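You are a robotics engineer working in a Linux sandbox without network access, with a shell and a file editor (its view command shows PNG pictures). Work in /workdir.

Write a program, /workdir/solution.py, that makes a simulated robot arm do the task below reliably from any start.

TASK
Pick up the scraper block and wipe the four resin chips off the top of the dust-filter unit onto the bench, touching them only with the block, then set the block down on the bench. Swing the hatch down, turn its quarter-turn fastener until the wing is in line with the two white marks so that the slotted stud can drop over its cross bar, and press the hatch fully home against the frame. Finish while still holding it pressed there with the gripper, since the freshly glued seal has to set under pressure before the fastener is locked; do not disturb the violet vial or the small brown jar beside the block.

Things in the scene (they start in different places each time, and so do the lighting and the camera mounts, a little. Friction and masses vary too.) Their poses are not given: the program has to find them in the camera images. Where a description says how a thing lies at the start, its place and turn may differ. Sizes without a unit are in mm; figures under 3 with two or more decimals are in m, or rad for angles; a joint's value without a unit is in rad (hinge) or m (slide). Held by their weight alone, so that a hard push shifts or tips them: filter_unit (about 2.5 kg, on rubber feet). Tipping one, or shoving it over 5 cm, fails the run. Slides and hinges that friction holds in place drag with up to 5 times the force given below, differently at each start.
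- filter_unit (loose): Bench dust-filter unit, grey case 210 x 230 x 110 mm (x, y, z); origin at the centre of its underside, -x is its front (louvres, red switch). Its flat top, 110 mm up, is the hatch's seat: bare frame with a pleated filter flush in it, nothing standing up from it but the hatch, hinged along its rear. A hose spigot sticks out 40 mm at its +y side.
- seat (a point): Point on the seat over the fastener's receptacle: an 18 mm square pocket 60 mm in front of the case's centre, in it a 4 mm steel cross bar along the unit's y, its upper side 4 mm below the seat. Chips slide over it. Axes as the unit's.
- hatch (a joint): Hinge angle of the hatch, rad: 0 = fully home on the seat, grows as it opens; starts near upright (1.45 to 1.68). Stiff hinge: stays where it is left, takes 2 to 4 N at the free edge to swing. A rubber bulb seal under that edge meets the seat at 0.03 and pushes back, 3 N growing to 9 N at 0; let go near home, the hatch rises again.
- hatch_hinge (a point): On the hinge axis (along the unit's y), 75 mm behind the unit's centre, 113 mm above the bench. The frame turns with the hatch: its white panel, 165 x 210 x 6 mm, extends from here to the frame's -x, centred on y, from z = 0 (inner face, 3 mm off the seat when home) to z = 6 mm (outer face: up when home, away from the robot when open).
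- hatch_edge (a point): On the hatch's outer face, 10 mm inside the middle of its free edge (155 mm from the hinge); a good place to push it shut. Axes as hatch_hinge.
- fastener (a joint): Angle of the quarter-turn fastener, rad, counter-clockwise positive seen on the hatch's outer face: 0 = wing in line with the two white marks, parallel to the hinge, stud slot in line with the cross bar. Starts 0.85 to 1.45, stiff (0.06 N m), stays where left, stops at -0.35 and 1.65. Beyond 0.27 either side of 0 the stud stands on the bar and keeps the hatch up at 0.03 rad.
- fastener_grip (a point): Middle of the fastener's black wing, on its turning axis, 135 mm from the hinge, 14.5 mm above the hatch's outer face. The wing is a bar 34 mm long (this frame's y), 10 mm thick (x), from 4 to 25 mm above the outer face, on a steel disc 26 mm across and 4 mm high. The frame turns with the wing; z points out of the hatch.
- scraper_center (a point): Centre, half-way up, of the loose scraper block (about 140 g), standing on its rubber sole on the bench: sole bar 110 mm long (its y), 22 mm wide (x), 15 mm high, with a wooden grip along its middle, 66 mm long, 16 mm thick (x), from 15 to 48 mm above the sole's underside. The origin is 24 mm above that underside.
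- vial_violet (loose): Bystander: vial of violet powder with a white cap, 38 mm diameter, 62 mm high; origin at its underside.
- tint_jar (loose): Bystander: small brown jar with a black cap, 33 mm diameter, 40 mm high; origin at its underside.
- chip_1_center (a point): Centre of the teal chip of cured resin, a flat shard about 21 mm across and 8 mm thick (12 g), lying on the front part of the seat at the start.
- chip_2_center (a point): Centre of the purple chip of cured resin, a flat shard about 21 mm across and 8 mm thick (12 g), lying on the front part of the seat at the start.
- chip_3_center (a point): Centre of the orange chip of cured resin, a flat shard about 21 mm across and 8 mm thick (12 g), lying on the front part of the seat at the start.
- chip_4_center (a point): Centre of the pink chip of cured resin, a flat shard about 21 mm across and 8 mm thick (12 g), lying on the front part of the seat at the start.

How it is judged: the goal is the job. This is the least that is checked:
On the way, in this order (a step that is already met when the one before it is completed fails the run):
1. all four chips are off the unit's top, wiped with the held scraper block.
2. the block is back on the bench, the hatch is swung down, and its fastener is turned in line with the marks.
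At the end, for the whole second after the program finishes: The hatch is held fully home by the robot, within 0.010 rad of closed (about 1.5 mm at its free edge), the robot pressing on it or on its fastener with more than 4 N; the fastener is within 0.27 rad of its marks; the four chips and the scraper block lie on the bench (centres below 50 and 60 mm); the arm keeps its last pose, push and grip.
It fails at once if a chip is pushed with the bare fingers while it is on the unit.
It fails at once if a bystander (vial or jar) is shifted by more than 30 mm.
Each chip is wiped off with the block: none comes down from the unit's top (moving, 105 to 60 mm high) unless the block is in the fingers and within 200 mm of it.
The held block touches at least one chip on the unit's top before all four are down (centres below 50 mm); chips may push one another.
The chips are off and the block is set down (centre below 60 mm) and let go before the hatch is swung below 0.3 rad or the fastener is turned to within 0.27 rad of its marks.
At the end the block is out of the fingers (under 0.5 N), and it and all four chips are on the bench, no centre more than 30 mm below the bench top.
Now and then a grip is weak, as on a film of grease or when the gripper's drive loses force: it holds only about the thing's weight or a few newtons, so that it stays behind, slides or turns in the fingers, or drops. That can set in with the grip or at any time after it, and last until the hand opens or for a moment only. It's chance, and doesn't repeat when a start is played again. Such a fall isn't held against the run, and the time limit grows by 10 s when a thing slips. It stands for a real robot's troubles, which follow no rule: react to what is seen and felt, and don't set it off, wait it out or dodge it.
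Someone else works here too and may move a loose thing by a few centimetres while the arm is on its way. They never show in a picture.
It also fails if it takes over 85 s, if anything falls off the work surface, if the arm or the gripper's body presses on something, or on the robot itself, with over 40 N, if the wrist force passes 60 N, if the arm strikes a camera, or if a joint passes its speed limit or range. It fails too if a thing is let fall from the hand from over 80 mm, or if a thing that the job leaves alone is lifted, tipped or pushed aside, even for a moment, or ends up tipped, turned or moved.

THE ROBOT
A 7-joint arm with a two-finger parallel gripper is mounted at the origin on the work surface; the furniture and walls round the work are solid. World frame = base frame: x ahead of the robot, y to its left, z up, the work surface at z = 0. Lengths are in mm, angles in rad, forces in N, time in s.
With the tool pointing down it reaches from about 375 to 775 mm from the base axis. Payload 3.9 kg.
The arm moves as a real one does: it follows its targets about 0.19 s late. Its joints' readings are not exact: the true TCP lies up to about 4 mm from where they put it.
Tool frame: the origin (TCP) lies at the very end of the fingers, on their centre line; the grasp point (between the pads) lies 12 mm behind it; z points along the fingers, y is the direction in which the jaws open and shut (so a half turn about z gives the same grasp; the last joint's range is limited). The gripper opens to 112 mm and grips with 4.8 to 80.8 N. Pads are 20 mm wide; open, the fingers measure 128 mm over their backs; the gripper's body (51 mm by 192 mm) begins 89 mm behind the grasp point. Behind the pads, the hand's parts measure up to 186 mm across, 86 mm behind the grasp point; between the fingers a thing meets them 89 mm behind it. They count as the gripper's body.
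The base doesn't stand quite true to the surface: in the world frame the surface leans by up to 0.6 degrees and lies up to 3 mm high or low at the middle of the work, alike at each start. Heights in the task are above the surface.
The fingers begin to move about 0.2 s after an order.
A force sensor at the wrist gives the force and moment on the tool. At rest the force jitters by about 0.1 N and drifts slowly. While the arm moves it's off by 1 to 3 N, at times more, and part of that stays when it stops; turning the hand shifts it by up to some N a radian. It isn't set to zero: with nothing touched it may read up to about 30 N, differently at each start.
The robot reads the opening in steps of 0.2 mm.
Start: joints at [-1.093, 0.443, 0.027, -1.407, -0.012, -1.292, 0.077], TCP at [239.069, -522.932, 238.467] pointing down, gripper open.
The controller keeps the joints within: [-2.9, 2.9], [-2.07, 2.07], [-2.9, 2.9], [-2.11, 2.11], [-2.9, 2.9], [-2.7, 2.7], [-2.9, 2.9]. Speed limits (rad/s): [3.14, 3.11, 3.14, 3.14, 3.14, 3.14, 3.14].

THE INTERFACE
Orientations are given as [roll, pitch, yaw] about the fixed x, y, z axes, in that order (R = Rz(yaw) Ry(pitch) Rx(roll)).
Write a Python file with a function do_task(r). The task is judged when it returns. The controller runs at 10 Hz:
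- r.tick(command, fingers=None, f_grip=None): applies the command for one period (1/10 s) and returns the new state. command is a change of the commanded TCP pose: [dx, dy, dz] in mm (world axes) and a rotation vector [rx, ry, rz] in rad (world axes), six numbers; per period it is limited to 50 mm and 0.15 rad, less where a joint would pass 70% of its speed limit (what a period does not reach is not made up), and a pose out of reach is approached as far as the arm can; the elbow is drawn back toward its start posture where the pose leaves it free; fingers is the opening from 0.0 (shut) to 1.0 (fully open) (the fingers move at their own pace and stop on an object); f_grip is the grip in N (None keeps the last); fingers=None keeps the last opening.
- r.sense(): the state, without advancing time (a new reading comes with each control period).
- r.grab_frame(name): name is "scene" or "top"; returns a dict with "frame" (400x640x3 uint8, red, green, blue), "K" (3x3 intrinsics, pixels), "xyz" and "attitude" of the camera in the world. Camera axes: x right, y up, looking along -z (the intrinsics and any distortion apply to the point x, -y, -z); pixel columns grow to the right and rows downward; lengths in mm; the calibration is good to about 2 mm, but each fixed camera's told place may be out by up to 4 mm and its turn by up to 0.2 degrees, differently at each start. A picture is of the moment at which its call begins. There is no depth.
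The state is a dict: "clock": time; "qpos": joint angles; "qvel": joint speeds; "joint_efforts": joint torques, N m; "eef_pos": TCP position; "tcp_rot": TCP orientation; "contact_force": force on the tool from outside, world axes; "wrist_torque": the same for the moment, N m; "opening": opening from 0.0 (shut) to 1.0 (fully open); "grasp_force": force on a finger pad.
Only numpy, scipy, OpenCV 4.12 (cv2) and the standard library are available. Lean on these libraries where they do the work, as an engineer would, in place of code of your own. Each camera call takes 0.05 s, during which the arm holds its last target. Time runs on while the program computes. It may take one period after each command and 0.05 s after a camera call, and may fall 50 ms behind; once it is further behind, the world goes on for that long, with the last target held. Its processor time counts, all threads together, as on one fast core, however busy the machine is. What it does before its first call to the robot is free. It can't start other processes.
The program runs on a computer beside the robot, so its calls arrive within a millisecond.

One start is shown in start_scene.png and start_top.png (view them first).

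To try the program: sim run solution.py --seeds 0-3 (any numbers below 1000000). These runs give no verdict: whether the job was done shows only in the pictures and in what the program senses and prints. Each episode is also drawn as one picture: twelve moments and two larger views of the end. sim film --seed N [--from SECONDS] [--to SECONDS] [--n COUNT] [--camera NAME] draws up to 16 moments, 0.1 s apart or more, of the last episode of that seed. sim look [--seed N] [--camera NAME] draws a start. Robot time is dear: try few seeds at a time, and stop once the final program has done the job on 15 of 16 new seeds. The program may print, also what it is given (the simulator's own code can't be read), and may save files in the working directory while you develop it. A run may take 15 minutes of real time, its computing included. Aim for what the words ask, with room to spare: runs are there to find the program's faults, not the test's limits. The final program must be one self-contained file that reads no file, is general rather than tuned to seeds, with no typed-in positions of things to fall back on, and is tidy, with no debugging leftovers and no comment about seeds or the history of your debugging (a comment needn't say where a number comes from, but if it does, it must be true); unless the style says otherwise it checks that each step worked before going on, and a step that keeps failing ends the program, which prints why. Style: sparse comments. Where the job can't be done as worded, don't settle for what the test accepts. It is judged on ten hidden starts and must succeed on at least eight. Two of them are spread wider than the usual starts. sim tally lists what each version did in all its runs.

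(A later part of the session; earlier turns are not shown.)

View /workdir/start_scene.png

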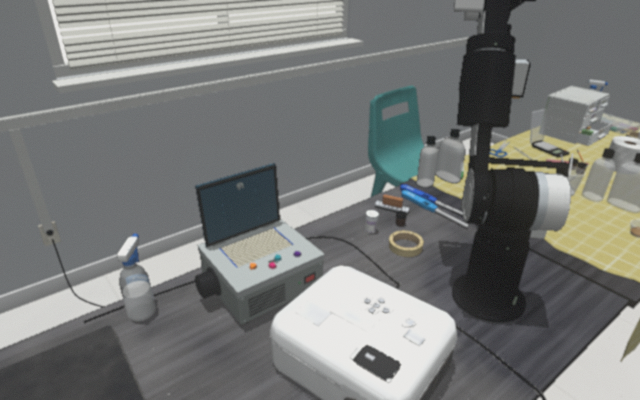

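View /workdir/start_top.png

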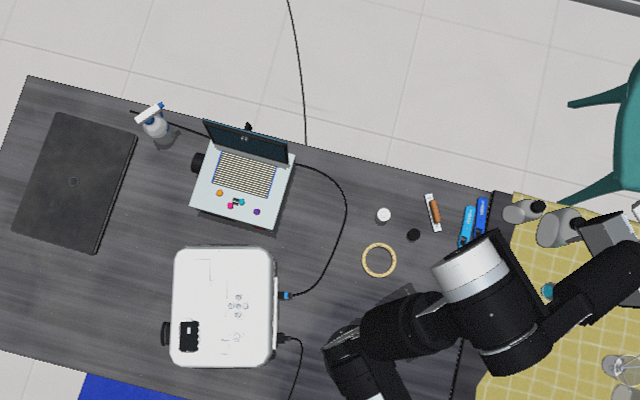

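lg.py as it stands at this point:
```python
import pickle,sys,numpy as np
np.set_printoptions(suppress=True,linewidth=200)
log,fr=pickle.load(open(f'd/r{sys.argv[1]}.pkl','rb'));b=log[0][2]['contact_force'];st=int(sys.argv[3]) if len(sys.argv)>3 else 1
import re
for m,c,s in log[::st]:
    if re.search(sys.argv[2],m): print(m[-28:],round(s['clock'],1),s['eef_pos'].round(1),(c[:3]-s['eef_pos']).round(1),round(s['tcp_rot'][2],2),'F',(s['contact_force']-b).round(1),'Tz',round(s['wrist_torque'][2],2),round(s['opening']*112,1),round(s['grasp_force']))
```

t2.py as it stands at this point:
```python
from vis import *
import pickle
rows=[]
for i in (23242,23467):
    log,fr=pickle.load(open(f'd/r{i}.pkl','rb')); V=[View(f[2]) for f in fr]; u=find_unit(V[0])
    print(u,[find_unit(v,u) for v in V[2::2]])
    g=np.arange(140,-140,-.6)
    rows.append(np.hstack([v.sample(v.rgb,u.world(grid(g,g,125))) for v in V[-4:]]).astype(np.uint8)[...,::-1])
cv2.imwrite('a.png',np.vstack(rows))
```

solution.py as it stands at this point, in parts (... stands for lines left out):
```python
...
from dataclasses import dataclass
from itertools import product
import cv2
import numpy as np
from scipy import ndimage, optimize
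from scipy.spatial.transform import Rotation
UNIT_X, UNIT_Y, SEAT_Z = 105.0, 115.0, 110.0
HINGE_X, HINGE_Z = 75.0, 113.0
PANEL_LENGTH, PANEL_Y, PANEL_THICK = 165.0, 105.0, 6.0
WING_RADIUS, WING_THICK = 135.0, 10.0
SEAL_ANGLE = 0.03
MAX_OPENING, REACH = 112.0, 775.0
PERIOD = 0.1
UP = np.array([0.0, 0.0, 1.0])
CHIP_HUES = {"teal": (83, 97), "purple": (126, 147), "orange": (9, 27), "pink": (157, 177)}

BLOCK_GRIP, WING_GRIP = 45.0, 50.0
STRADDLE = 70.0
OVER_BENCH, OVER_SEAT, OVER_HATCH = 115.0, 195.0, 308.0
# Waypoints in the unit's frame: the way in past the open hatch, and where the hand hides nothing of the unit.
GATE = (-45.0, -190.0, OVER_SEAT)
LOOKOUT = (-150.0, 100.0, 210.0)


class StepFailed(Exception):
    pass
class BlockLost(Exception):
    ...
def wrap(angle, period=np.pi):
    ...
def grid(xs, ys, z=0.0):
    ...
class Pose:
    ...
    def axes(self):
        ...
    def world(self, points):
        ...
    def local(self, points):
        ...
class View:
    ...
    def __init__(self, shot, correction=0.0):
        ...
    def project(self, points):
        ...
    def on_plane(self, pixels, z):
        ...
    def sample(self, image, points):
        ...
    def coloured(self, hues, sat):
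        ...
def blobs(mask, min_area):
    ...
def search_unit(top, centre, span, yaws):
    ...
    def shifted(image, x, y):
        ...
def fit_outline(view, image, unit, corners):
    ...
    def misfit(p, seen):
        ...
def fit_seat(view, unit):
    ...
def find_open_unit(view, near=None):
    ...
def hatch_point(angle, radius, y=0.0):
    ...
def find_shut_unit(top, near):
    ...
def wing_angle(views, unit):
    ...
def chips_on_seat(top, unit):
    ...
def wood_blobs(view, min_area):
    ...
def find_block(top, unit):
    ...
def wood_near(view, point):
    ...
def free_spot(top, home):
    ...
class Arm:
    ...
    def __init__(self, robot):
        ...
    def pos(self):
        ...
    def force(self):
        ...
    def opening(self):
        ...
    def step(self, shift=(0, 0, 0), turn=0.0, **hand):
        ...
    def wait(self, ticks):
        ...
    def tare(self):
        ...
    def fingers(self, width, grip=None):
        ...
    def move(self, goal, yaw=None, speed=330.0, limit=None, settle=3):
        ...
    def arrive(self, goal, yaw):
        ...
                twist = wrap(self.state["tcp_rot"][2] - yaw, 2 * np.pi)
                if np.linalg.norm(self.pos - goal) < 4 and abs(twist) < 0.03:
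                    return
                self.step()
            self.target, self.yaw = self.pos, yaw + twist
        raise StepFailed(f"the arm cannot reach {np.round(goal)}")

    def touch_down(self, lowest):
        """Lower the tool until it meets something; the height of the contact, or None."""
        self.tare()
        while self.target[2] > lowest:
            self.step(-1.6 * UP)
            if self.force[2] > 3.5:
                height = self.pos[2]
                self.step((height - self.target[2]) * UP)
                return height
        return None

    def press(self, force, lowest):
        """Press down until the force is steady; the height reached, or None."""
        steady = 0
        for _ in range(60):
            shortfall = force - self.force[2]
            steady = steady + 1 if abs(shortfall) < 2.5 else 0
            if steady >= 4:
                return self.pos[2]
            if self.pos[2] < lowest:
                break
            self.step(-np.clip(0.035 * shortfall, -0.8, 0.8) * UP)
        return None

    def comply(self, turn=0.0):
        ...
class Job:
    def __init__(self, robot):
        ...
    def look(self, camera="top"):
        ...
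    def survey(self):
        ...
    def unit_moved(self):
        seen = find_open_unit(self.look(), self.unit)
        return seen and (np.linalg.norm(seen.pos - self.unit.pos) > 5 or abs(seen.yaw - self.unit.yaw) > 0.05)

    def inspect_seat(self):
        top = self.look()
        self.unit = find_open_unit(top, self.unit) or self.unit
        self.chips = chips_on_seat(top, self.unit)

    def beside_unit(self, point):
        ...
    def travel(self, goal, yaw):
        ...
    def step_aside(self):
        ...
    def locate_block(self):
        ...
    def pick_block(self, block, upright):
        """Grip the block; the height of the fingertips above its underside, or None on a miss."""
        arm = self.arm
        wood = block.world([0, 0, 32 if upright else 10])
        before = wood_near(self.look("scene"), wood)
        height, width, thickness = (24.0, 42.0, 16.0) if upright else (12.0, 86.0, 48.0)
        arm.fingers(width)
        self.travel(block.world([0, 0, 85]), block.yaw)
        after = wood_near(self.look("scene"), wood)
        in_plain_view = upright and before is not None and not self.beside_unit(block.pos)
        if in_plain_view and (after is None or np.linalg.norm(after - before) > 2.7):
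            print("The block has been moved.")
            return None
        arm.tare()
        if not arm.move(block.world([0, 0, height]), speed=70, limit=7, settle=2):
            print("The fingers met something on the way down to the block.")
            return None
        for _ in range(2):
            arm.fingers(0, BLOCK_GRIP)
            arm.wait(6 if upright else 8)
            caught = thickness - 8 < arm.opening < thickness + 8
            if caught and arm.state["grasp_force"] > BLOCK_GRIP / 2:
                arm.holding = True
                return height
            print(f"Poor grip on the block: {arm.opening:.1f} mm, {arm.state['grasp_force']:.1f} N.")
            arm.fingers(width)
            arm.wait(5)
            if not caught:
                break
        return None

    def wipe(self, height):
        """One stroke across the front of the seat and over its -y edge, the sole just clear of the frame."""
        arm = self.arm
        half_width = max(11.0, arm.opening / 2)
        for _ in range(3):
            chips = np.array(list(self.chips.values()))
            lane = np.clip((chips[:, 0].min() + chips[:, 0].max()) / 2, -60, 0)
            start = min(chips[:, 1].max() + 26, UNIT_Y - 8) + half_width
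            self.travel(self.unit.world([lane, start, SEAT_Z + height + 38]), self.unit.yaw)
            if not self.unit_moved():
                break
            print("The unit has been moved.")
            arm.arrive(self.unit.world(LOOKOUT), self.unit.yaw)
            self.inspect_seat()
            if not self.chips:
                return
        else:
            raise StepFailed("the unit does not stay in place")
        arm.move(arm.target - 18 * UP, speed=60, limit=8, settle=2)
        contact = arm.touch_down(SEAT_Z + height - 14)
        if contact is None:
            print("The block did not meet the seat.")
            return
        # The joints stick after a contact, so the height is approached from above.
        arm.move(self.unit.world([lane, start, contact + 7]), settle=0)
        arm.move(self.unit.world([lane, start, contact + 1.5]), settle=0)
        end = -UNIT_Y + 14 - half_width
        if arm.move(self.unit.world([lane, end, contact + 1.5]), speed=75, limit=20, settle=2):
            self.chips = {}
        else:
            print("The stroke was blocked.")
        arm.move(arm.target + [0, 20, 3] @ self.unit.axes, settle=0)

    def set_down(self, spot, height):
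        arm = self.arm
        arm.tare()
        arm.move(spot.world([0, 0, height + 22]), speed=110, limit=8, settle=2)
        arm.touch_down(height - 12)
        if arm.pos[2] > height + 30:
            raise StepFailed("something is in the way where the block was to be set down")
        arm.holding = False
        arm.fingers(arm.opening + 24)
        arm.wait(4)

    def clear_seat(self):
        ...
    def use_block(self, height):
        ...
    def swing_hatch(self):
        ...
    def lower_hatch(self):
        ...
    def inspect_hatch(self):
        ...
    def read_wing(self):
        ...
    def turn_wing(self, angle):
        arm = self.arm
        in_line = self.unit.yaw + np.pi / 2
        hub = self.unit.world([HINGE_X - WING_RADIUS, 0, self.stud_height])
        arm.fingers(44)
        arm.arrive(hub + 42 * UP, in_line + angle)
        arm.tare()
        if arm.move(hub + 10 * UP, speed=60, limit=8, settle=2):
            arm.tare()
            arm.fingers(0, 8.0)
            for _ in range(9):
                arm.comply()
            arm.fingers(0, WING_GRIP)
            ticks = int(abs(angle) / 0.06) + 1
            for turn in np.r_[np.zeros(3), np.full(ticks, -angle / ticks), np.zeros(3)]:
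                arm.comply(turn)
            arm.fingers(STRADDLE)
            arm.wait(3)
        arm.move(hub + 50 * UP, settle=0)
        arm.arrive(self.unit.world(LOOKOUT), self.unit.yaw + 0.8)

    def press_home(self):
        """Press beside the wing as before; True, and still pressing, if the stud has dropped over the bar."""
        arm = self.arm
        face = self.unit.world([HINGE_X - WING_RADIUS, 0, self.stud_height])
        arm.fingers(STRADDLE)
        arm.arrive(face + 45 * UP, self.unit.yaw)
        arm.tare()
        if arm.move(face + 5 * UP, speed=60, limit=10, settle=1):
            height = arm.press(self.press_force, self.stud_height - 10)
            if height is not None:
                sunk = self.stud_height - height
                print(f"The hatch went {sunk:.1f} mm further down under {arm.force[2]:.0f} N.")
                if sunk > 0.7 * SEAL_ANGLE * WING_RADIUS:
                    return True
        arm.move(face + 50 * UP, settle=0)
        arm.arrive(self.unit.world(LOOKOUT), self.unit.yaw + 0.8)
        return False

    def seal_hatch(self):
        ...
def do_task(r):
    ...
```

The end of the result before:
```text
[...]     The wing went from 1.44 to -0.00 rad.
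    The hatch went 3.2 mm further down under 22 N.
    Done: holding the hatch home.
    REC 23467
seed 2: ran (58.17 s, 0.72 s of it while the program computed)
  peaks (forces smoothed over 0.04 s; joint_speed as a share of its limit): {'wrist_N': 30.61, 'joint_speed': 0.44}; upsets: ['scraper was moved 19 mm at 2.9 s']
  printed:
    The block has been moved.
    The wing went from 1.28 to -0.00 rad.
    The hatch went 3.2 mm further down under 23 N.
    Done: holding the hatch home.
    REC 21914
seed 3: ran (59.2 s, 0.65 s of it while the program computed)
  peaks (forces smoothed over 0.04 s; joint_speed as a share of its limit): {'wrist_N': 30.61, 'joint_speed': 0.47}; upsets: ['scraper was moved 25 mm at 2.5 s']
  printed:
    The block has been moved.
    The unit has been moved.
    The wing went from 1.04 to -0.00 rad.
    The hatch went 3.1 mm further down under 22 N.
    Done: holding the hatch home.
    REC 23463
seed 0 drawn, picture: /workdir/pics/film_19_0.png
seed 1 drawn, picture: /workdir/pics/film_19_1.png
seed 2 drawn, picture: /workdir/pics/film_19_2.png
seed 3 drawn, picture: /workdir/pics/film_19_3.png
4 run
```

```bash
cd /workdir; cat > ph.py <<'E'
import pickle,sys,numpy as np,itertools
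for a in sys.argv[1:]:
  log,fr=pickle.load(open(f'd/r{a}.pkl','rb'));b=log[0][2]['contact_force'];print(a)
  for m,g in itertools.groupby(log,lambda x:x[0]):
    g=list(g);F=np.array([s['contact_force']-b for _,_,s in g]);print(' %5.1f %4.1f %-60s'%(g[0][2]['clock'],len(g)/10,m),F[np.linalg.norm(F,axis=1).argmax()].round())
E
python3 ph.py 23242; python3 lg.py 23242 'press$|comply'; python3 ph.py 23467 21914 | awk '/[ \[-][2-9][0-9]\.[] ]/'; python3 lg.py 23242 'swing_hatch(/move)?$' | (head -22; echo; tail -8)
```

View /workdir/pics/film_19_1.png

```text
23242
   0.9  0.1 clear_seat/pick_block/fingers                                [0. 0. 0.]
   1.0  2.0 clear_seat/pick_block/travel/move                            [-4. -2. -1.]
   3.0  0.7 clear_seat/pick_block/travel/arrive/move                     [-4. -3.  0.]
   3.8  0.1 clear_seat/pick_block/tare                                   [-3. -2. -0.]
   3.9  1.4 clear_seat/pick_block/move                                   [-4. -2. -1.]
   5.3  0.1 clear_seat/pick_block/fingers                                [-3. -2.  0.]
   5.4  0.6 clear_seat/pick_block/wait                                   [-3. -2.  0.]
   6.0  2.6 clear_seat/use_block/wipe/travel/move                        [-5. -3. -1.]
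   8.6  1.5 clear_seat/use_block/wipe/travel/arrive/move                 [-3. -1. -3.]
  10.1  0.8 clear_seat/use_block/wipe/move                               [-2. -1. -2.]
  10.9  0.1 clear_seat/use_block/wipe/touch_down/tare                    [-1.  0. -1.]
  11.0  1.4 clear_seat/use_block/wipe/touch_down                         [-4. -1. 10.]
  12.4  4.5 clear_seat/use_block/wipe/move                               [-3. -0.  8.]
  17.0  1.2 clear_seat/use_block/travel/move                             [-2.  0. -3.]
  18.2  2.1 clear_seat/use_block/travel/arrive/move                      [-4. -3. -3.]
  20.3  0.1 clear_seat/use_block/travel/arrive                           [-3. -2. -2.]
  20.4  0.1 clear_seat/use_block/set_down/tare                           [-3. -2. -2.]
  20.5  1.2 clear_seat/use_block/set_down/move                           [-4. -2. -2.]
  21.7  0.1 clear_seat/use_block/set_down/touch_down/tare                [-3. -2. -2.]
  21.8  1.8 clear_seat/use_block/set_down/touch_down                     [-7.  5. 48.]
  23.6  0.1 clear_seat/use_block/set_down/fingers                        [-7.  5. 48.]
  23.7  0.4 clear_seat/use_block/set_down/wait                           [-7.  5. 48.]
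  24.1  2.6 clear_seat/travel/move                                       [-4. -3. -0.]
  26.7  1.3 clear_seat/travel/arrive/move                                [-3. -2. -0.]
  28.1  0.1 lower_hatch/fingers                                          [-2. -0. -0.]
  28.2  1.1 lower_hatch/arrive/move                                      [-3. -1. -0.]
  29.4  0.1 lower_hatch/swing_hatch/tare                                 [-2. -0. -0.]
  29.5  1.0 lower_hatch/swing_hatch/move                                 [-2.  1.  1.]
  30.5  4.3 lower_hatch/swing_hatch                                      [-2. -1.  8.]
  34.8  1.6 lower_hatch/swing_hatch/press                                [-5. -6. 24.]
  36.4  0.5 lower_hatch/move                                             [-4. -6. 24.]
  36.9  1.6 lower_hatch/arrive/move                                      [-4. -2.  1.]
  38.7  0.1 seal_hatch/turn_wing/fingers                                 [-3. -2. -0.]
  38.8  1.9 seal_hatch/turn_wing/arrive/move                             [-3. -5. -0.]
  40.7  0.1 seal_hatch/turn_wing/tare                                    [-0. -5.  0.]
  40.8  1.1 seal_hatch/turn_wing/move                                    [-0. -5. -0.]
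  41.9  0.1 seal_hatch/turn_wing/tare                                    [-1. -5.  0.]
  42.0  0.1 seal_hatch/turn_wing/fingers                                 [-0. -5. -0.]
  42.1  0.9 seal_hatch/turn_wing/comply                                  [ 8. -1. -7.]
  43.0  0.1 seal_hatch/turn_wing/fingers                                 [ 4. -3. -2.]
  43.1  2.6 seal_hatch/turn_wing/comply                                  [-7. -4.  5.]
  45.7  0.1 seal_hatch/turn_wing/fingers                                 [-6. -3.  5.]
  45.8  0.3 seal_hatch/turn_wing/wait                                    [-8. -7.  6.]
  46.1  0.5 seal_hatch/turn_wing/move                                    [-3. -4. -1.]
  46.6  1.4 seal_hatch/turn_wing/arrive/move                             [-4. -3.  1.]
  48.0  0.1 seal_hatch/turn_wing/arrive                                  [-3. -1. -0.]
  48.3  0.1 seal_hatch/press_home/fingers                                [-3. -2. -0.]
  48.4  1.4 seal_hatch/press_home/arrive/move                            [-3. -1. -1.]
  49.8  0.1 seal_hatch/press_home/tare                                   [-2.  0.  0.]
  49.9  1.1 seal_hatch/press_home/move                                   [-2.  1. -0.]
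  51.0  2.1 seal_hatch/press_home/press                                  [-10.  -4.  28.]
ower_hatch/swing_hatch/press 34.8 [428.6 327.1 133.9] [-1.3  2.  -6.1] -0.58 F [ 3.1 -0.6  3.3] Tz -0.14 70.1 2
ower_hatch/swing_hatch/press 34.9 [427.6 327.5 130.3] [-0.3  1.6 -3.2] -0.58 F [ 2.1 -0.7  3. ] Tz -0.12 70.1 2
ower_hatch/swing_hatch/press 35.0 [427.4 327.7 128.7] [-0.1  1.4 -2.3] -0.58 F [ 2.2 -2.3  2.9] Tz -0.14 70.1 2
ower_hatch/swing_hatch/press 35.1 [427.2 327.8 127.7] [ 0.   1.3 -2.1] -0.58 F [ 1.6 -2.4  3. ] Tz -0.12 70.1 2
ower_hatch/swing_hatch/press 35.2 [427.2 328.  126.9] [ 0.1  1.2 -2. ] -0.58 F [ 1.7 -3.2  2.9] Tz -0.12 70.1 2
ower_hatch/swing_hatch/press 35.3 [427.1 328.1 126.3] [ 0.1  1.1 -2.1] -0.58 F [ 0.1 -4.2  7. ] Tz -0.09 70.1 4
ower_hatch/swing_hatch/press 35.4 [427.1 328.1 125.9] [ 0.1  1.  -2.3] -0.58 F [-0.4 -4.3  8.6] Tz -0.08 69.9 4
ower_hatch/swing_hatch/press 35.5 [427.1 328.1 125.6] [ 0.1  1.  -2.5] -0.58 F [-1.7 -4.9 12.3] Tz -0.05 69.9 6
ower_hatch/swing_hatch/press 35.6 [427.1 328.1 125.4] [ 0.1  1.  -2.7] -0.58 F [-2.5 -5.6 15.4] Tz -0.03 69.9 8
ower_hatch/swing_hatch/press 35.7 [427.1 328.2 125.2] [ 0.1  1.  -2.8] -0.58 F [-3.2 -5.7 17.7] Tz -0.03 69.9 9
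ower_hatch/swing_hatch/press 35.8 [427.1 328.2 125.1] [ 0.1  1.  -2.9] -0.58 F [-3.7 -6.  19.7] Tz -0.0 69.9 10
ower_hatch/swing_hatch/press 35.9 [427.2 328.2 125. ] [ 0.1  0.9 -3. ] -0.58 F [-4.5 -6.3 21.1] Tz 0.01 69.9 11
ower_hatch/swing_hatch/press 36.0 [427.1 328.2 125. ] [ 0.1  0.9 -3. ] -0.58 F [-4.7 -6.4 22.3] Tz 0.01 69.9 11
ower_hatch/swing_hatch/press 36.1 [427.1 328.2 124.9] [ 0.1  0.9 -3. ] -0.58 F [-4.8 -6.5 23.2] Tz 0.02 69.9 12
ower_hatch/swing_hatch/press 36.2 [427.1 328.2 124.9] [ 0.1  0.9 -3. ] -0.58 F [-5.  -6.4 23.9] Tz 0.0 69.9 12
ower_hatch/swing_hatch/press 36.3 [427.1 328.2 124.9] [ 0.1  0.9 -3. ] -0.58 F [-5.  -6.4 24.1] Tz 0.02 69.9 12
seal_hatch/turn_wing/comply 42.1 [426.4 325.8 134.2] [1.6 1.9 0.6] 2.19 F [-0.3 -5.  -0.3] Tz -0.0 44.0 0
seal_hatch/turn_wing/comply 42.2 [426.6 326.  134.4] [1.4 1.6 0.5] 2.19 F [-0.3 -5.1 -0.3] Tz -0.01 36.2 0
seal_hatch/turn_wing/comply 42.3 [427.3 326.6 134.9] [ 0.7  1.1 -0. ] 2.19 F [-0.4 -5.2 -0.1] Tz 0.0 24.4 0
seal_hatch/turn_wing/comply 42.4 [429.6 328.2 135.4] [-1.6 -0.6 -0.6] 2.19 F [ 8.5 -0.8 -6.8] Tz 0.05 12.1 4
seal_hatch/turn_wing/comply 42.5 [430.2 328.5 135.5] [-1.7 -0.7 -0.7] 2.19 F [ 4.1 -3.3 -2.2] Tz 0.07 10.2 8
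seal_hatch/turn_wing/comply 42.6 [430.2 328.6 135.5] [-1.6 -0.7 -0.6] 2.19 F [ 2.3 -4.6 -0.4] Tz 0.06 10.2 8
seal_hatch/turn_wing/comply 42.7 [430.2 328.6 135.5] [-1.4 -0.6 -0.6] 2.19 F [ 3.7 -3.9 -1.9] Tz 0.07 10.2 8
seal_hatch/turn_wing/comply 42.8 [430.1 328.6 135.5] [-1.3 -0.6 -0.7] 2.19 F [ 4.8 -3.2 -2.8] Tz 0.06 10.2 8
seal_hatch/turn_wing/comply 42.9 [430.1 328.5 135.5] [-1.1 -0.5 -0.6] 2.19 F [ 4.3 -3.3 -2.5] Tz 0.06 10.2 8
seal_hatch/turn_wing/comply 43.1 [430.1 328.5 135.5] [-0.8 -0.4 -0.6] 2.19 F [ 4.2 -3.1 -2.4] Tz -0.05 9.7 50
seal_hatch/turn_wing/comply 43.2 [430.1 328.5 135.5] [-0.7 -0.4 -0.6] 2.19 F [ 4.1 -2.8 -2.4] Tz -0.05 9.7 50
seal_hatch/turn_wing/comply 43.3 [430.1 328.5 135.5] [-0.5 -0.3 -0.7] 2.19 F [ 4.1 -2.8 -2.4] Tz -0.05 9.7 50
seal_hatch/turn_wing/comply 43.4 [430.1 328.5 135.5] [-0.3 -0.2 -0.6] 2.19 F [ 4.1 -2.5 -2.7] Tz 0.01 9.7 50
seal_hatch/turn_wing/comply 43.5 [430.1 328.5 135.5] [-0.1 -0.1 -0.6] 2.17 F [ 3.6 -2.5 -2. ] Tz 0.07 9.7 50
seal_hatch/turn_wing/comply 43.6 [429.9 328.4 135.5] [ 0.2  0.1 -0.6] 2.12 F [ 2.5 -2.9 -1.5] Tz 0.07 9.7 50
seal_hatch/turn_wing/comply 43.7 [429.8 328.3 135.5] [ 0.4  0.2 -0.6] 2.07 F [ 1.4 -3.4 -0.2] Tz 0.07 9.7 50
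seal_hatch/turn_wing/comply 43.8 [429.6 328.2 135.5] [ 0.6  0.3 -0.6] 2.01 F [ 0.7 -3.6  1. ] Tz 0.07 9.7 50
seal_hatch/turn_wing/comply 43.9 [429.4 328.2 135.4] [ 0.8  0.4 -0.6] 1.95 F [ 0.3 -3.9  1. ] Tz 0.08 9.7 50
seal_hatch/turn_wing/comply 44.0 [429.2 328.1 135.4] [ 1.   0.4 -0.6] 1.89 F [-0.2 -4.1  1.8] Tz 0.07 9.7 50
seal_hatch/turn_wing/comply 44.1 [429.  328.  135.4] [ 1.2  0.5 -0.6] 1.83 F [-1.5 -3.9  1.7] Tz 0.07 9.7 50
seal_hatch/turn_wing/comply 44.2 [428.8 328.  135.4] [ 1.4  0.5 -0.6] 1.77 F [-1.4 -3.5  2.1] Tz 0.08 9.7 50
seal_hatch/turn_wing/comply 44.3 [428.6 328.  135.4] [ 1.6  0.6 -0.6] 1.71 F [-2.  -3.4  1.8] Tz 0.08 9.7 50
seal_hatch/turn_wing/comply 44.4 [428.4 328.  135.4] [ 1.8  0.5 -0.6] 1.65 F [-3.8 -4.1  2.2] Tz 0.08 9.7 50
seal_hatch/turn_wing/comply 44.5 [428.2 328.  135.4] [ 2.   0.6 -0.6] 1.59 F [-3.5 -3.3  2.9] Tz 0.07 9.7 50
seal_hatch/turn_wing/comply 44.6 [428.  328.  135.4] [ 2.1  0.6 -0.5] 1.53 F [-4.2 -3.9  3.7] Tz 0.08 9.7 50
seal_hatch/turn_wing/comply 44.7 [427.8 328.  135.4] [ 2.3  0.6 -0.5] 1.47 F [-4.8 -3.9  3.8] Tz 0.08 9.7 50
seal_hatch/turn_wing/comply 44.8 [427.6 328.  135.4] [ 2.3  0.6 -0.5] 1.41 F [-5.6 -3.3  3.9] Tz 0.08 9.7 50
seal_hatch/turn_wing/comply 44.9 [427.4 328.1 135.4] [ 2.4  0.6 -0.5] 1.35 F [-5.  -3.4  4.1] Tz 0.08 9.7 50
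seal_hatch/turn_wing/comply 45.0 [427.2 328.1 135.4] [ 2.4  0.6 -0.5] 1.29 F [-5.3 -3.3  4.2] Tz 0.08 9.7 50
seal_hatch/turn_wing/comply 45.1 [427.  328.2 135.4] [ 2.5  0.6 -0.5] 1.23 F [-6.5 -3.7  4.6] Tz 0.08 9.7 50
seal_hatch/turn_wing/comply 45.2 [426.8 328.3 135.4] [ 2.5  0.6 -0.5] 1.17 F [-6.1 -3.1  4.8] Tz 0.08 9.7 50
seal_hatch/turn_wing/comply 45.3 [426.6 328.4 135.4] [ 2.5  0.5 -0.5] 1.11 F [-6.6 -2.4  4.7] Tz 0.08 9.7 50
seal_hatch/turn_wing/comply 45.4 [426.4 328.5 135.4] [ 2.4  0.5 -0.5] 1.05 F [-6.3 -2.8  4.7] Tz 0.08 9.7 50
seal_hatch/turn_wing/comply 45.5 [426.3 328.5 135.4] [ 2.3  0.6 -0.6] 1.02 F [-6.2 -2.9  4.2] Tz 0.07 9.7 50
seal_hatch/turn_wing/comply 45.6 [426.3 328.5 135.4] [ 2.1  0.6 -0.6] 1.0 F [-6.5 -2.4  4.5] Tz 0.08 9.7 50
seal_hatch/press_home/press 51.0 [428.  327.2 131.1] [-0.1  0.4 -2.1] -0.58 F [-1.6 -0.  -0.1] Tz 0.04 70.1 0
seal_hatch/press_home/press 51.1 [428.  327.2 130.1] [-0.1  0.4 -1.9] -0.58 F [-2.1 -0.2  0.1] Tz 0.03 70.1 0
seal_hatch/press_home/press 51.2 [428.  327.1 129.2] [-0.1  0.4 -1.7] -0.58 F [-1.5  0.   0. ] Tz 0.03 70.1 0
seal_hatch/press_home/press 51.3 [427.9 327.1 128.2] [ 0.   0.4 -1.6] -0.58 F [-1.5  0.   0. ] Tz 0.04 70.1 0
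seal_hatch/press_home/press 51.4 [427.9 327.1 127.3] [ 0.   0.5 -1.5] -0.58 F [-1.7  0.2 -0.1] Tz 0.04 70.1 0
seal_hatch/press_home/press 51.5 [427.9 327.1 126.4] [ 0.   0.5 -1.4] -0.58 F [-1.3  0.4 -0.2] Tz 0.04 70.1 0
seal_hatch/press_home/press 51.6 [427.9 327.1 125.8] [-0.   0.4 -1.6] -0.58 F [-3.4 -0.5  8.2] Tz 0.1 70.1 4
seal_hatch/press_home/press 51.7 [427.9 327.1 125.2] [ 0.   0.4 -1.5] -0.58 F [-4.1 -1.   9.4] Tz 0.1 70.1 5
seal_hatch/press_home/press 51.8 [427.8 327.2 124.5] [ 0.1  0.4 -1.3] -0.58 F [-4.2 -1.3 10.3] Tz 0.12 70.1 5
seal_hatch/press_home/press 51.9 [427.8 327.2 123.8] [ 0.1  0.4 -1.1] -0.58 F [-4.9 -1.1 11.1] Tz 0.13 69.9 6
seal_hatch/press_home/press 52.0 [427.8 327.2 123.2] [ 0.1  0.4 -1. ] -0.58 F [-5.1 -1.4 12.4] Tz 0.12 69.9 6
seal_hatch/press_home/press 52.1 [427.8 327.2 122.6] [ 0.1  0.4 -0.8] -0.58 F [-5.7 -1.3 13.2] Tz 0.14 69.9 7
seal_hatch/press_home/press 52.2 [427.8 327.3 122.1] [ 0.1  0.3 -0.7] -0.58 F [-5.6 -1.2 14.2] Tz 0.13 69.9 7
seal_hatch/press_home/press 52.3 [427.8 327.3 121.8] [ 0.1  0.3 -0.7] -0.58 F [-8.2 -2.4 22.5] Tz 0.19 69.9 12
seal_hatch/press_home/press 52.4 [427.9 327.4 121.7] [ 0.   0.2 -0.7] -0.58 F [-10.4  -3.6  28.5] Tz 0.23 69.9 14
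seal_hatch/press_home/press 52.5 [427.8 327.3 121.7] [ 0.1  0.2 -0.6] -0.58 F [-8.8 -2.6 27.2] Tz 0.21 69.9 14
seal_hatch/press_home/press 52.6 [427.9 327.3 121.7] [ 0.   0.3 -0.5] -0.58 F [-9.4 -3.  27.5] Tz 0.21 69.9 14
seal_hatch/press_home/press 52.7 [427.8 327.3 121.7] [ 0.1  0.2 -0.4] -0.58 F [-9.1 -2.9 26.7] Tz 0.21 69.9 14
seal_hatch/press_home/press 52.8 [427.8 327.3 121.7] [ 0.1  0.2 -0.3] -0.58 F [-8.8 -2.9 26.3] Tz 0.21 69.9 13
seal_hatch/press_home/press 52.9 [427.8 327.3 121.7] [ 0.1  0.3 -0.2] -0.58 F [-8.8 -2.8 25.7] Tz 0.21 69.9 13
seal_hatch/press_home/press 53.0 [427.8 327.3 121.7] [ 0.1  0.2 -0.2] -0.58 F [-8.7 -2.7 25.2] Tz 0.2 69.9 13
  21.2  1.8 clear_seat/use_block/set_down/touch_down                     [-4.  6. 40.]
  23.0  0.1 clear_seat/use_block/set_down/fingers                        [-4.  6. 40.]
  23.1  0.4 clear_seat/use_block/set_down/wait                           [-4.  9. 40.]
  37.5  1.6 lower_hatch/swing_hatch/press                                [-1. -2. 23.]
  39.1  0.5 lower_hatch/move                                             [-1. -1. 23.]
  54.3  1.9 seal_hatch/press_home/press                                  [-5. -2. 23.]
  26.0  1.7 clear_seat/use_block/set_down/touch_down                     [-4.  3. 31.]
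  27.7  0.1 clear_seat/use_block/set_down/fingers                        [-4.  3. 31.]
  27.8  0.4 clear_seat/use_block/set_down/wait                           [-4.  3. 31.]
  38.6  1.7 lower_hatch/swing_hatch/press                                [-3. -4. 23.]
  40.3  0.5 lower_hatch/move                                             [-2. -3. 23.]
  55.2  1.8 seal_hatch/press_home/press                                  [-6. -3. 23.]
lower_hatch/swing_hatch/move 29.5 [580.9 229.2 308.8] [ 0.2 -0.2 -2.7] -0.58 F [-1.8  0.2 -0.2] Tz 0.03 70.1 0
lower_hatch/swing_hatch/move 29.6 [581.1 229.1 308.8] [ 0.  -0.1 -6.2] -0.58 F [-1.8  0.1 -0.4] Tz 0.03 70.1 0
lower_hatch/swing_hatch/move 29.7 [581.5 229.1 307.7] [ -0.4   0.  -10.7] -0.58 F [-1.4 -0.  -0.1] Tz 0.04 70.1 0
lower_hatch/swing_hatch/move 29.8 [581.6 229.  303.4] [ -0.4   0.1 -13.6] -0.57 F [-1.9  0.8  0.5] Tz 0.04 70.1 0
lower_hatch/swing_hatch/move 29.9 [581.4 228.9 297.2] [ -0.3   0.2 -14.6] -0.58 F [-1.5  0.5  0. ] Tz 0.04 70.1 0
lower_hatch/swing_hatch/move 30.0 [581.3 228.8 289.7] [ -0.1   0.3 -14.5] -0.58 F [-1.3  0.6 -0.3] Tz 0.04 70.1 0
lower_hatch/swing_hatch/move 30.1 [581.2 228.8 282.3] [ -0.1   0.3 -12.5] -0.58 F [-1.8 -0.3 -0. ] Tz 0.03 70.1 0
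lower_hatch/swing_hatch/move 30.2 [581.2 228.7 275.8] [ 0.   0.3 -9.6] -0.58 F [-1.6  0.2 -0. ] Tz 0.04 70.1 0
lower_hatch/swing_hatch/move 30.3 [581.2 228.5 270.7] [-0.   0.6 -6.4] -0.58 F [-1.5  0.5 -0.5] Tz 0.03 70.1 0
lower_hatch/swing_hatch/move 30.4 [581.2 228.6 267.5] [-0.   0.5 -3.1] -0.58 F [-1.4 -0.2 -0.8] Tz 0.03 70.1 0
lower_hatch/swing_hatch 30.5 [581.1 228.8 265.8] [-4.9  3.5 -0. ] -0.58 F [-1.3 -0.3  0. ] Tz 0.05 70.1 0
lower_hatch/swing_hatch 30.6 [579.6 228.6 263.6] [-8.5  7.   3.3] -0.58 F [-1.7 -0.4  0.3] Tz 0.03 70.1 0
lower_hatch/swing_hatch 30.7 [576.3 229.  261.7] [-10.4  10.    5.4] -0.58 F [-1.4 -0.6 -0.4] Tz 0.04 70.1 0
lower_hatch/swing_hatch 30.8 [571.5 232.6 263.4] [-10.7   9.7   3.7] -0.58 F [-1.9  0.2  0.1] Tz 0.03 70.1 0
lower_hatch/swing_hatch 30.9 [566.1 237.2 265.6] [-10.5   8.4   1.2] -0.58 F [-2.1  0.4  0.1] Tz 0.04 70.1 0
lower_hatch/swing_hatch 31.0 [560.7 241.5 266.8] [-10.2   7.5  -0.5] -0.58 F [-2.1 -0.3  0.8] Tz 0.04 70.1 0
lower_hatch/swing_hatch 31.1 [556.2 244.7 267.3] [-10.7   7.6  -1.6] -0.58 F [ 2.1 -4.4  0.5] Tz 0.28 70.1 3
lower_hatch/swing_hatch 31.2 [551.3 247.8 267.4] [-10.9   7.7  -2.8] -0.58 F [ 2.1 -4.4  4.5] Tz 0.28 70.1 3
lower_hatch/swing_hatch 31.3 [546.3 251.2 267.3] [-10.9   7.7  -3.8] -0.58 F [ 2.2 -3.8  5.4] Tz 0.28 70.1 3
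lower_hatch/swing_hatch 31.4 [541.3 254.6 266.4] [-10.9   7.4  -4.4] -0.58 F [ 1.8 -4.   6.3] Tz 0.26 70.1 3
lower_hatch/swing_hatch 31.5 [536.4 258.1 265.2] [-10.9   7.2  -4.9] -0.58 F [ 1.3 -3.3  7.1] Tz 0.25 70.1 3
lower_hatch/swing_hatch 31.6 [531.4 261.5 263.8] [-10.7   6.9  -5.4] -0.57 F [ 1.6 -3.5  6.8] Tz 0.23 70.1 3
```

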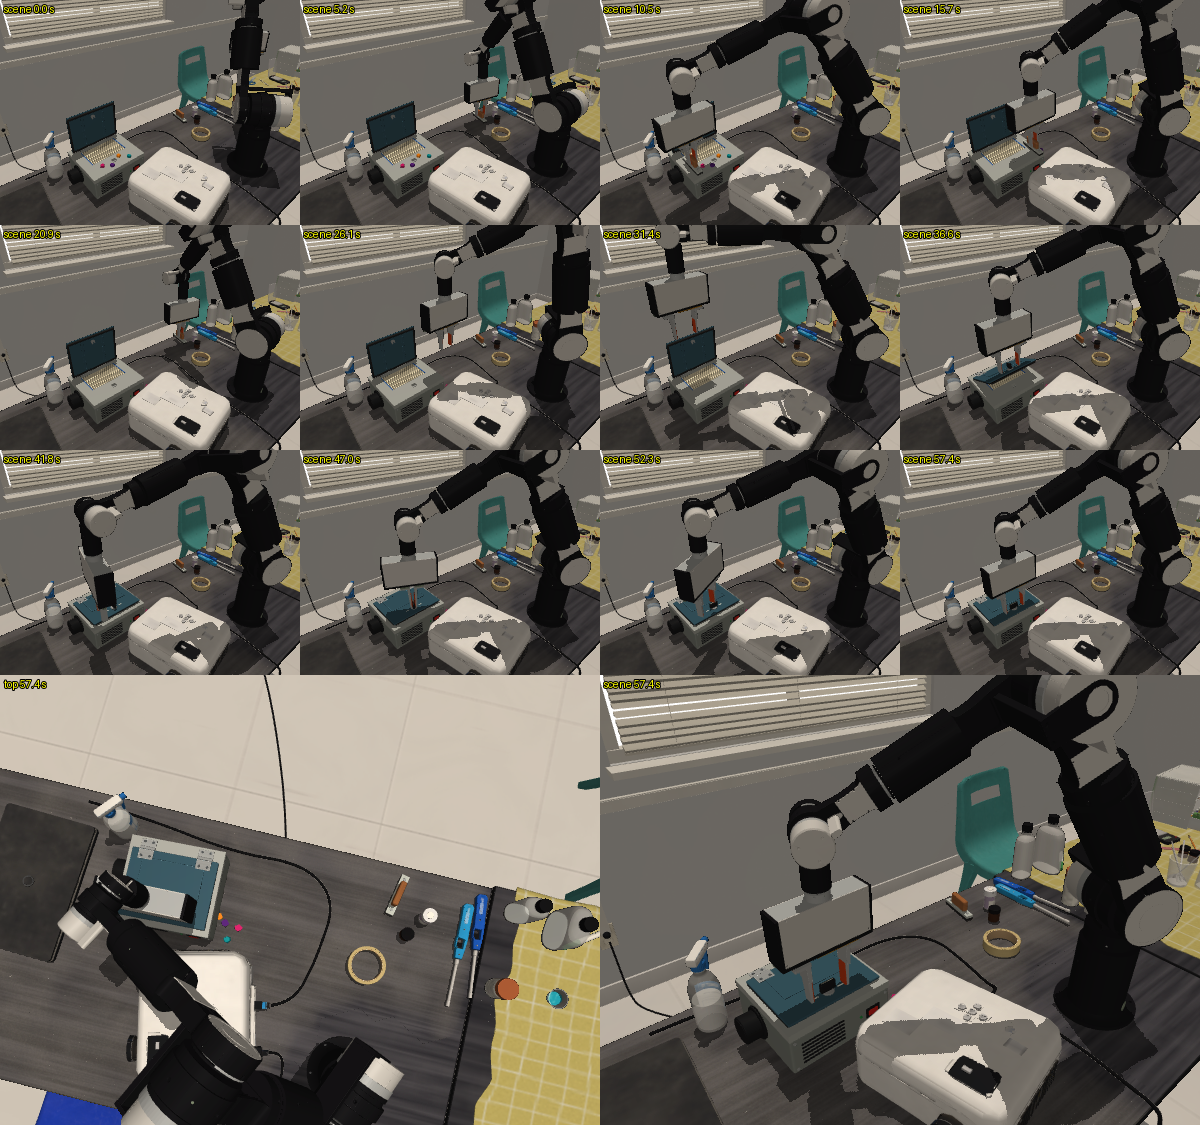

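```bash
cd /workdir; python3 - <<'E'
s=open('solution.py').read()
def R(a,b):
    global s
    assert s.count(a)==1,a
    s=s.replace(a,b)
R('BLOCK_GRIP, WING_GRIP = 45.0, 50.0','FIRM_GRIP, LIGHT_GRIP = 50.0, 8.0')
s=s.replace('BLOCK_GRIP','FIRM_GRIP').replace('WING_GRIP','FIRM_GRIP')
R('arm.fingers(0, 8.0)','arm.fingers(0, LIGHT_GRIP)')
R('''        """Lower the tool until it meets something; the height of the contact, or None."""
        self.tare()
        while self.target[2] > lowest:
            self.step(-1.6 * UP)
''','''        """Lower the held block until it stands; the tool's height then, or None.

        The grip is eased first, so that the block gives way in the fingers instead of loading the wrist.
        """
        self.fingers(0, LIGHT_GRIP)
        self.tare()
        while self.target[2] > expected - 14:
            self.step(-(1.8 if self.target[2] > expected + 7 else 0.9) * UP)
''')
R('def touch_down(self, lowest)','def touch_down(self, expected)')
R('self.step((height - self.target[2]) * UP)','self.step((height + 0.5 - self.target[2]) * UP)')
R('''contact = arm.touch_down(SEAT_Z + height - 14)
''','''contact = arm.touch_down(SEAT_Z + height)
        arm.fingers(0, FIRM_GRIP)
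''')
R('arm.touch_down(height - 12)','arm.touch_down(height)')
R('if abs(shortfall) < 2.5 else 0','if -6 < shortfall < 2.5 else 0')
R('np.clip(0.035 * shortfall, -0.8, 0.8)','np.clip(0.03 * shortfall, -0.3, 0.8)')
R('if sunk > 0.7 * SEAL_ANGLE * WING_RADIUS:','if sunk > HOME_DROP:')
R('STRADDLE = 70.0','''STRADDLE = 70.0
# Under the same push, a hatch that is home lies about 3 mm lower than one whose stud stands on the bar.
HOME_DROP = 2.3''')
R('''        seen = find_open_unit(self.look(), self.unit)
        return seen and''','''        top = self.look()
        seen = fit_seat(top, self.unit) or find_open_unit(top, self.unit)
        return seen and''')
open('solution.py','w').write(s)
E
cat > t4.py <<'E'
from solution import *
import pickle,sys
P=lambda u,o=None:None if u is None else np.r_[u.pos[:2]-(o.pos[:2] if o else 0),u.yaw-(o.yaw if o else 0)].round(2).tolist()
ims=[]
for i in sys.argv[1:]:
    log,fr=pickle.load(open(f'd/r{i}.pkl','rb')); T=[f for f in fr if f[0]=='top']; u=find_open_unit(View(T[0][2]))
    for n,t,f in T:
        v=View(f); a,b,c=fit_seat(v,u),find_open_unit(v,u),find_shut_unit(v,u)
        if not c and (not a or not b or max(np.linalg.norm(x.pos-u.pos) for x in (a,b))>2):
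            print(i,round(t,1),P(a,u),P(b,u)); g=np.arange(200,-200,-1.)
            ims.append(v.sample(f['frame'],u.world(grid(g,g,110))).astype(np.uint8)[...,::-1])
cv2.imwrite('a.png',np.hstack(ims))
E
python3 t4.py 23242 23467 21914 23463
```

View /workdir/a.png

```text
23242 10.0 None None
23242 28.0 [-0.57, -0.67, 0.0] [19.65, -13.99, 0.0]
23242 28.0 None None
23467 16.5 None [33.98, -6.84, 0.0]
23467 27.1 [-0.29, -0.76, 0.0] [34.82, -8.2, -0.01]
23467 27.2 [0.24, -0.54, -0.0] [34.74, -8.16, -0.01]
21914 21.2 None None
21914 31.8 None None
21914 31.9 None None
21914 33.1 None None
23463 14.1 [-0.5, -0.46, 0.0] [24.2, -10.23, 0.01]
23463 23.1 [-0.13, 0.46, -0.0] [71.46, -29.18, -0.01]
23463 33.1 [-0.44, -0.66, -0.0] None
23463 33.1 [0.23, -0.96, -0.0] None
23463 34.4 None None
```

```text
read_image /workdir/a.png failed: ret.returncode=1, ret.stderr=b'convert: the picture is 6000x400 pixels; each side may be at most 4096\n'
```

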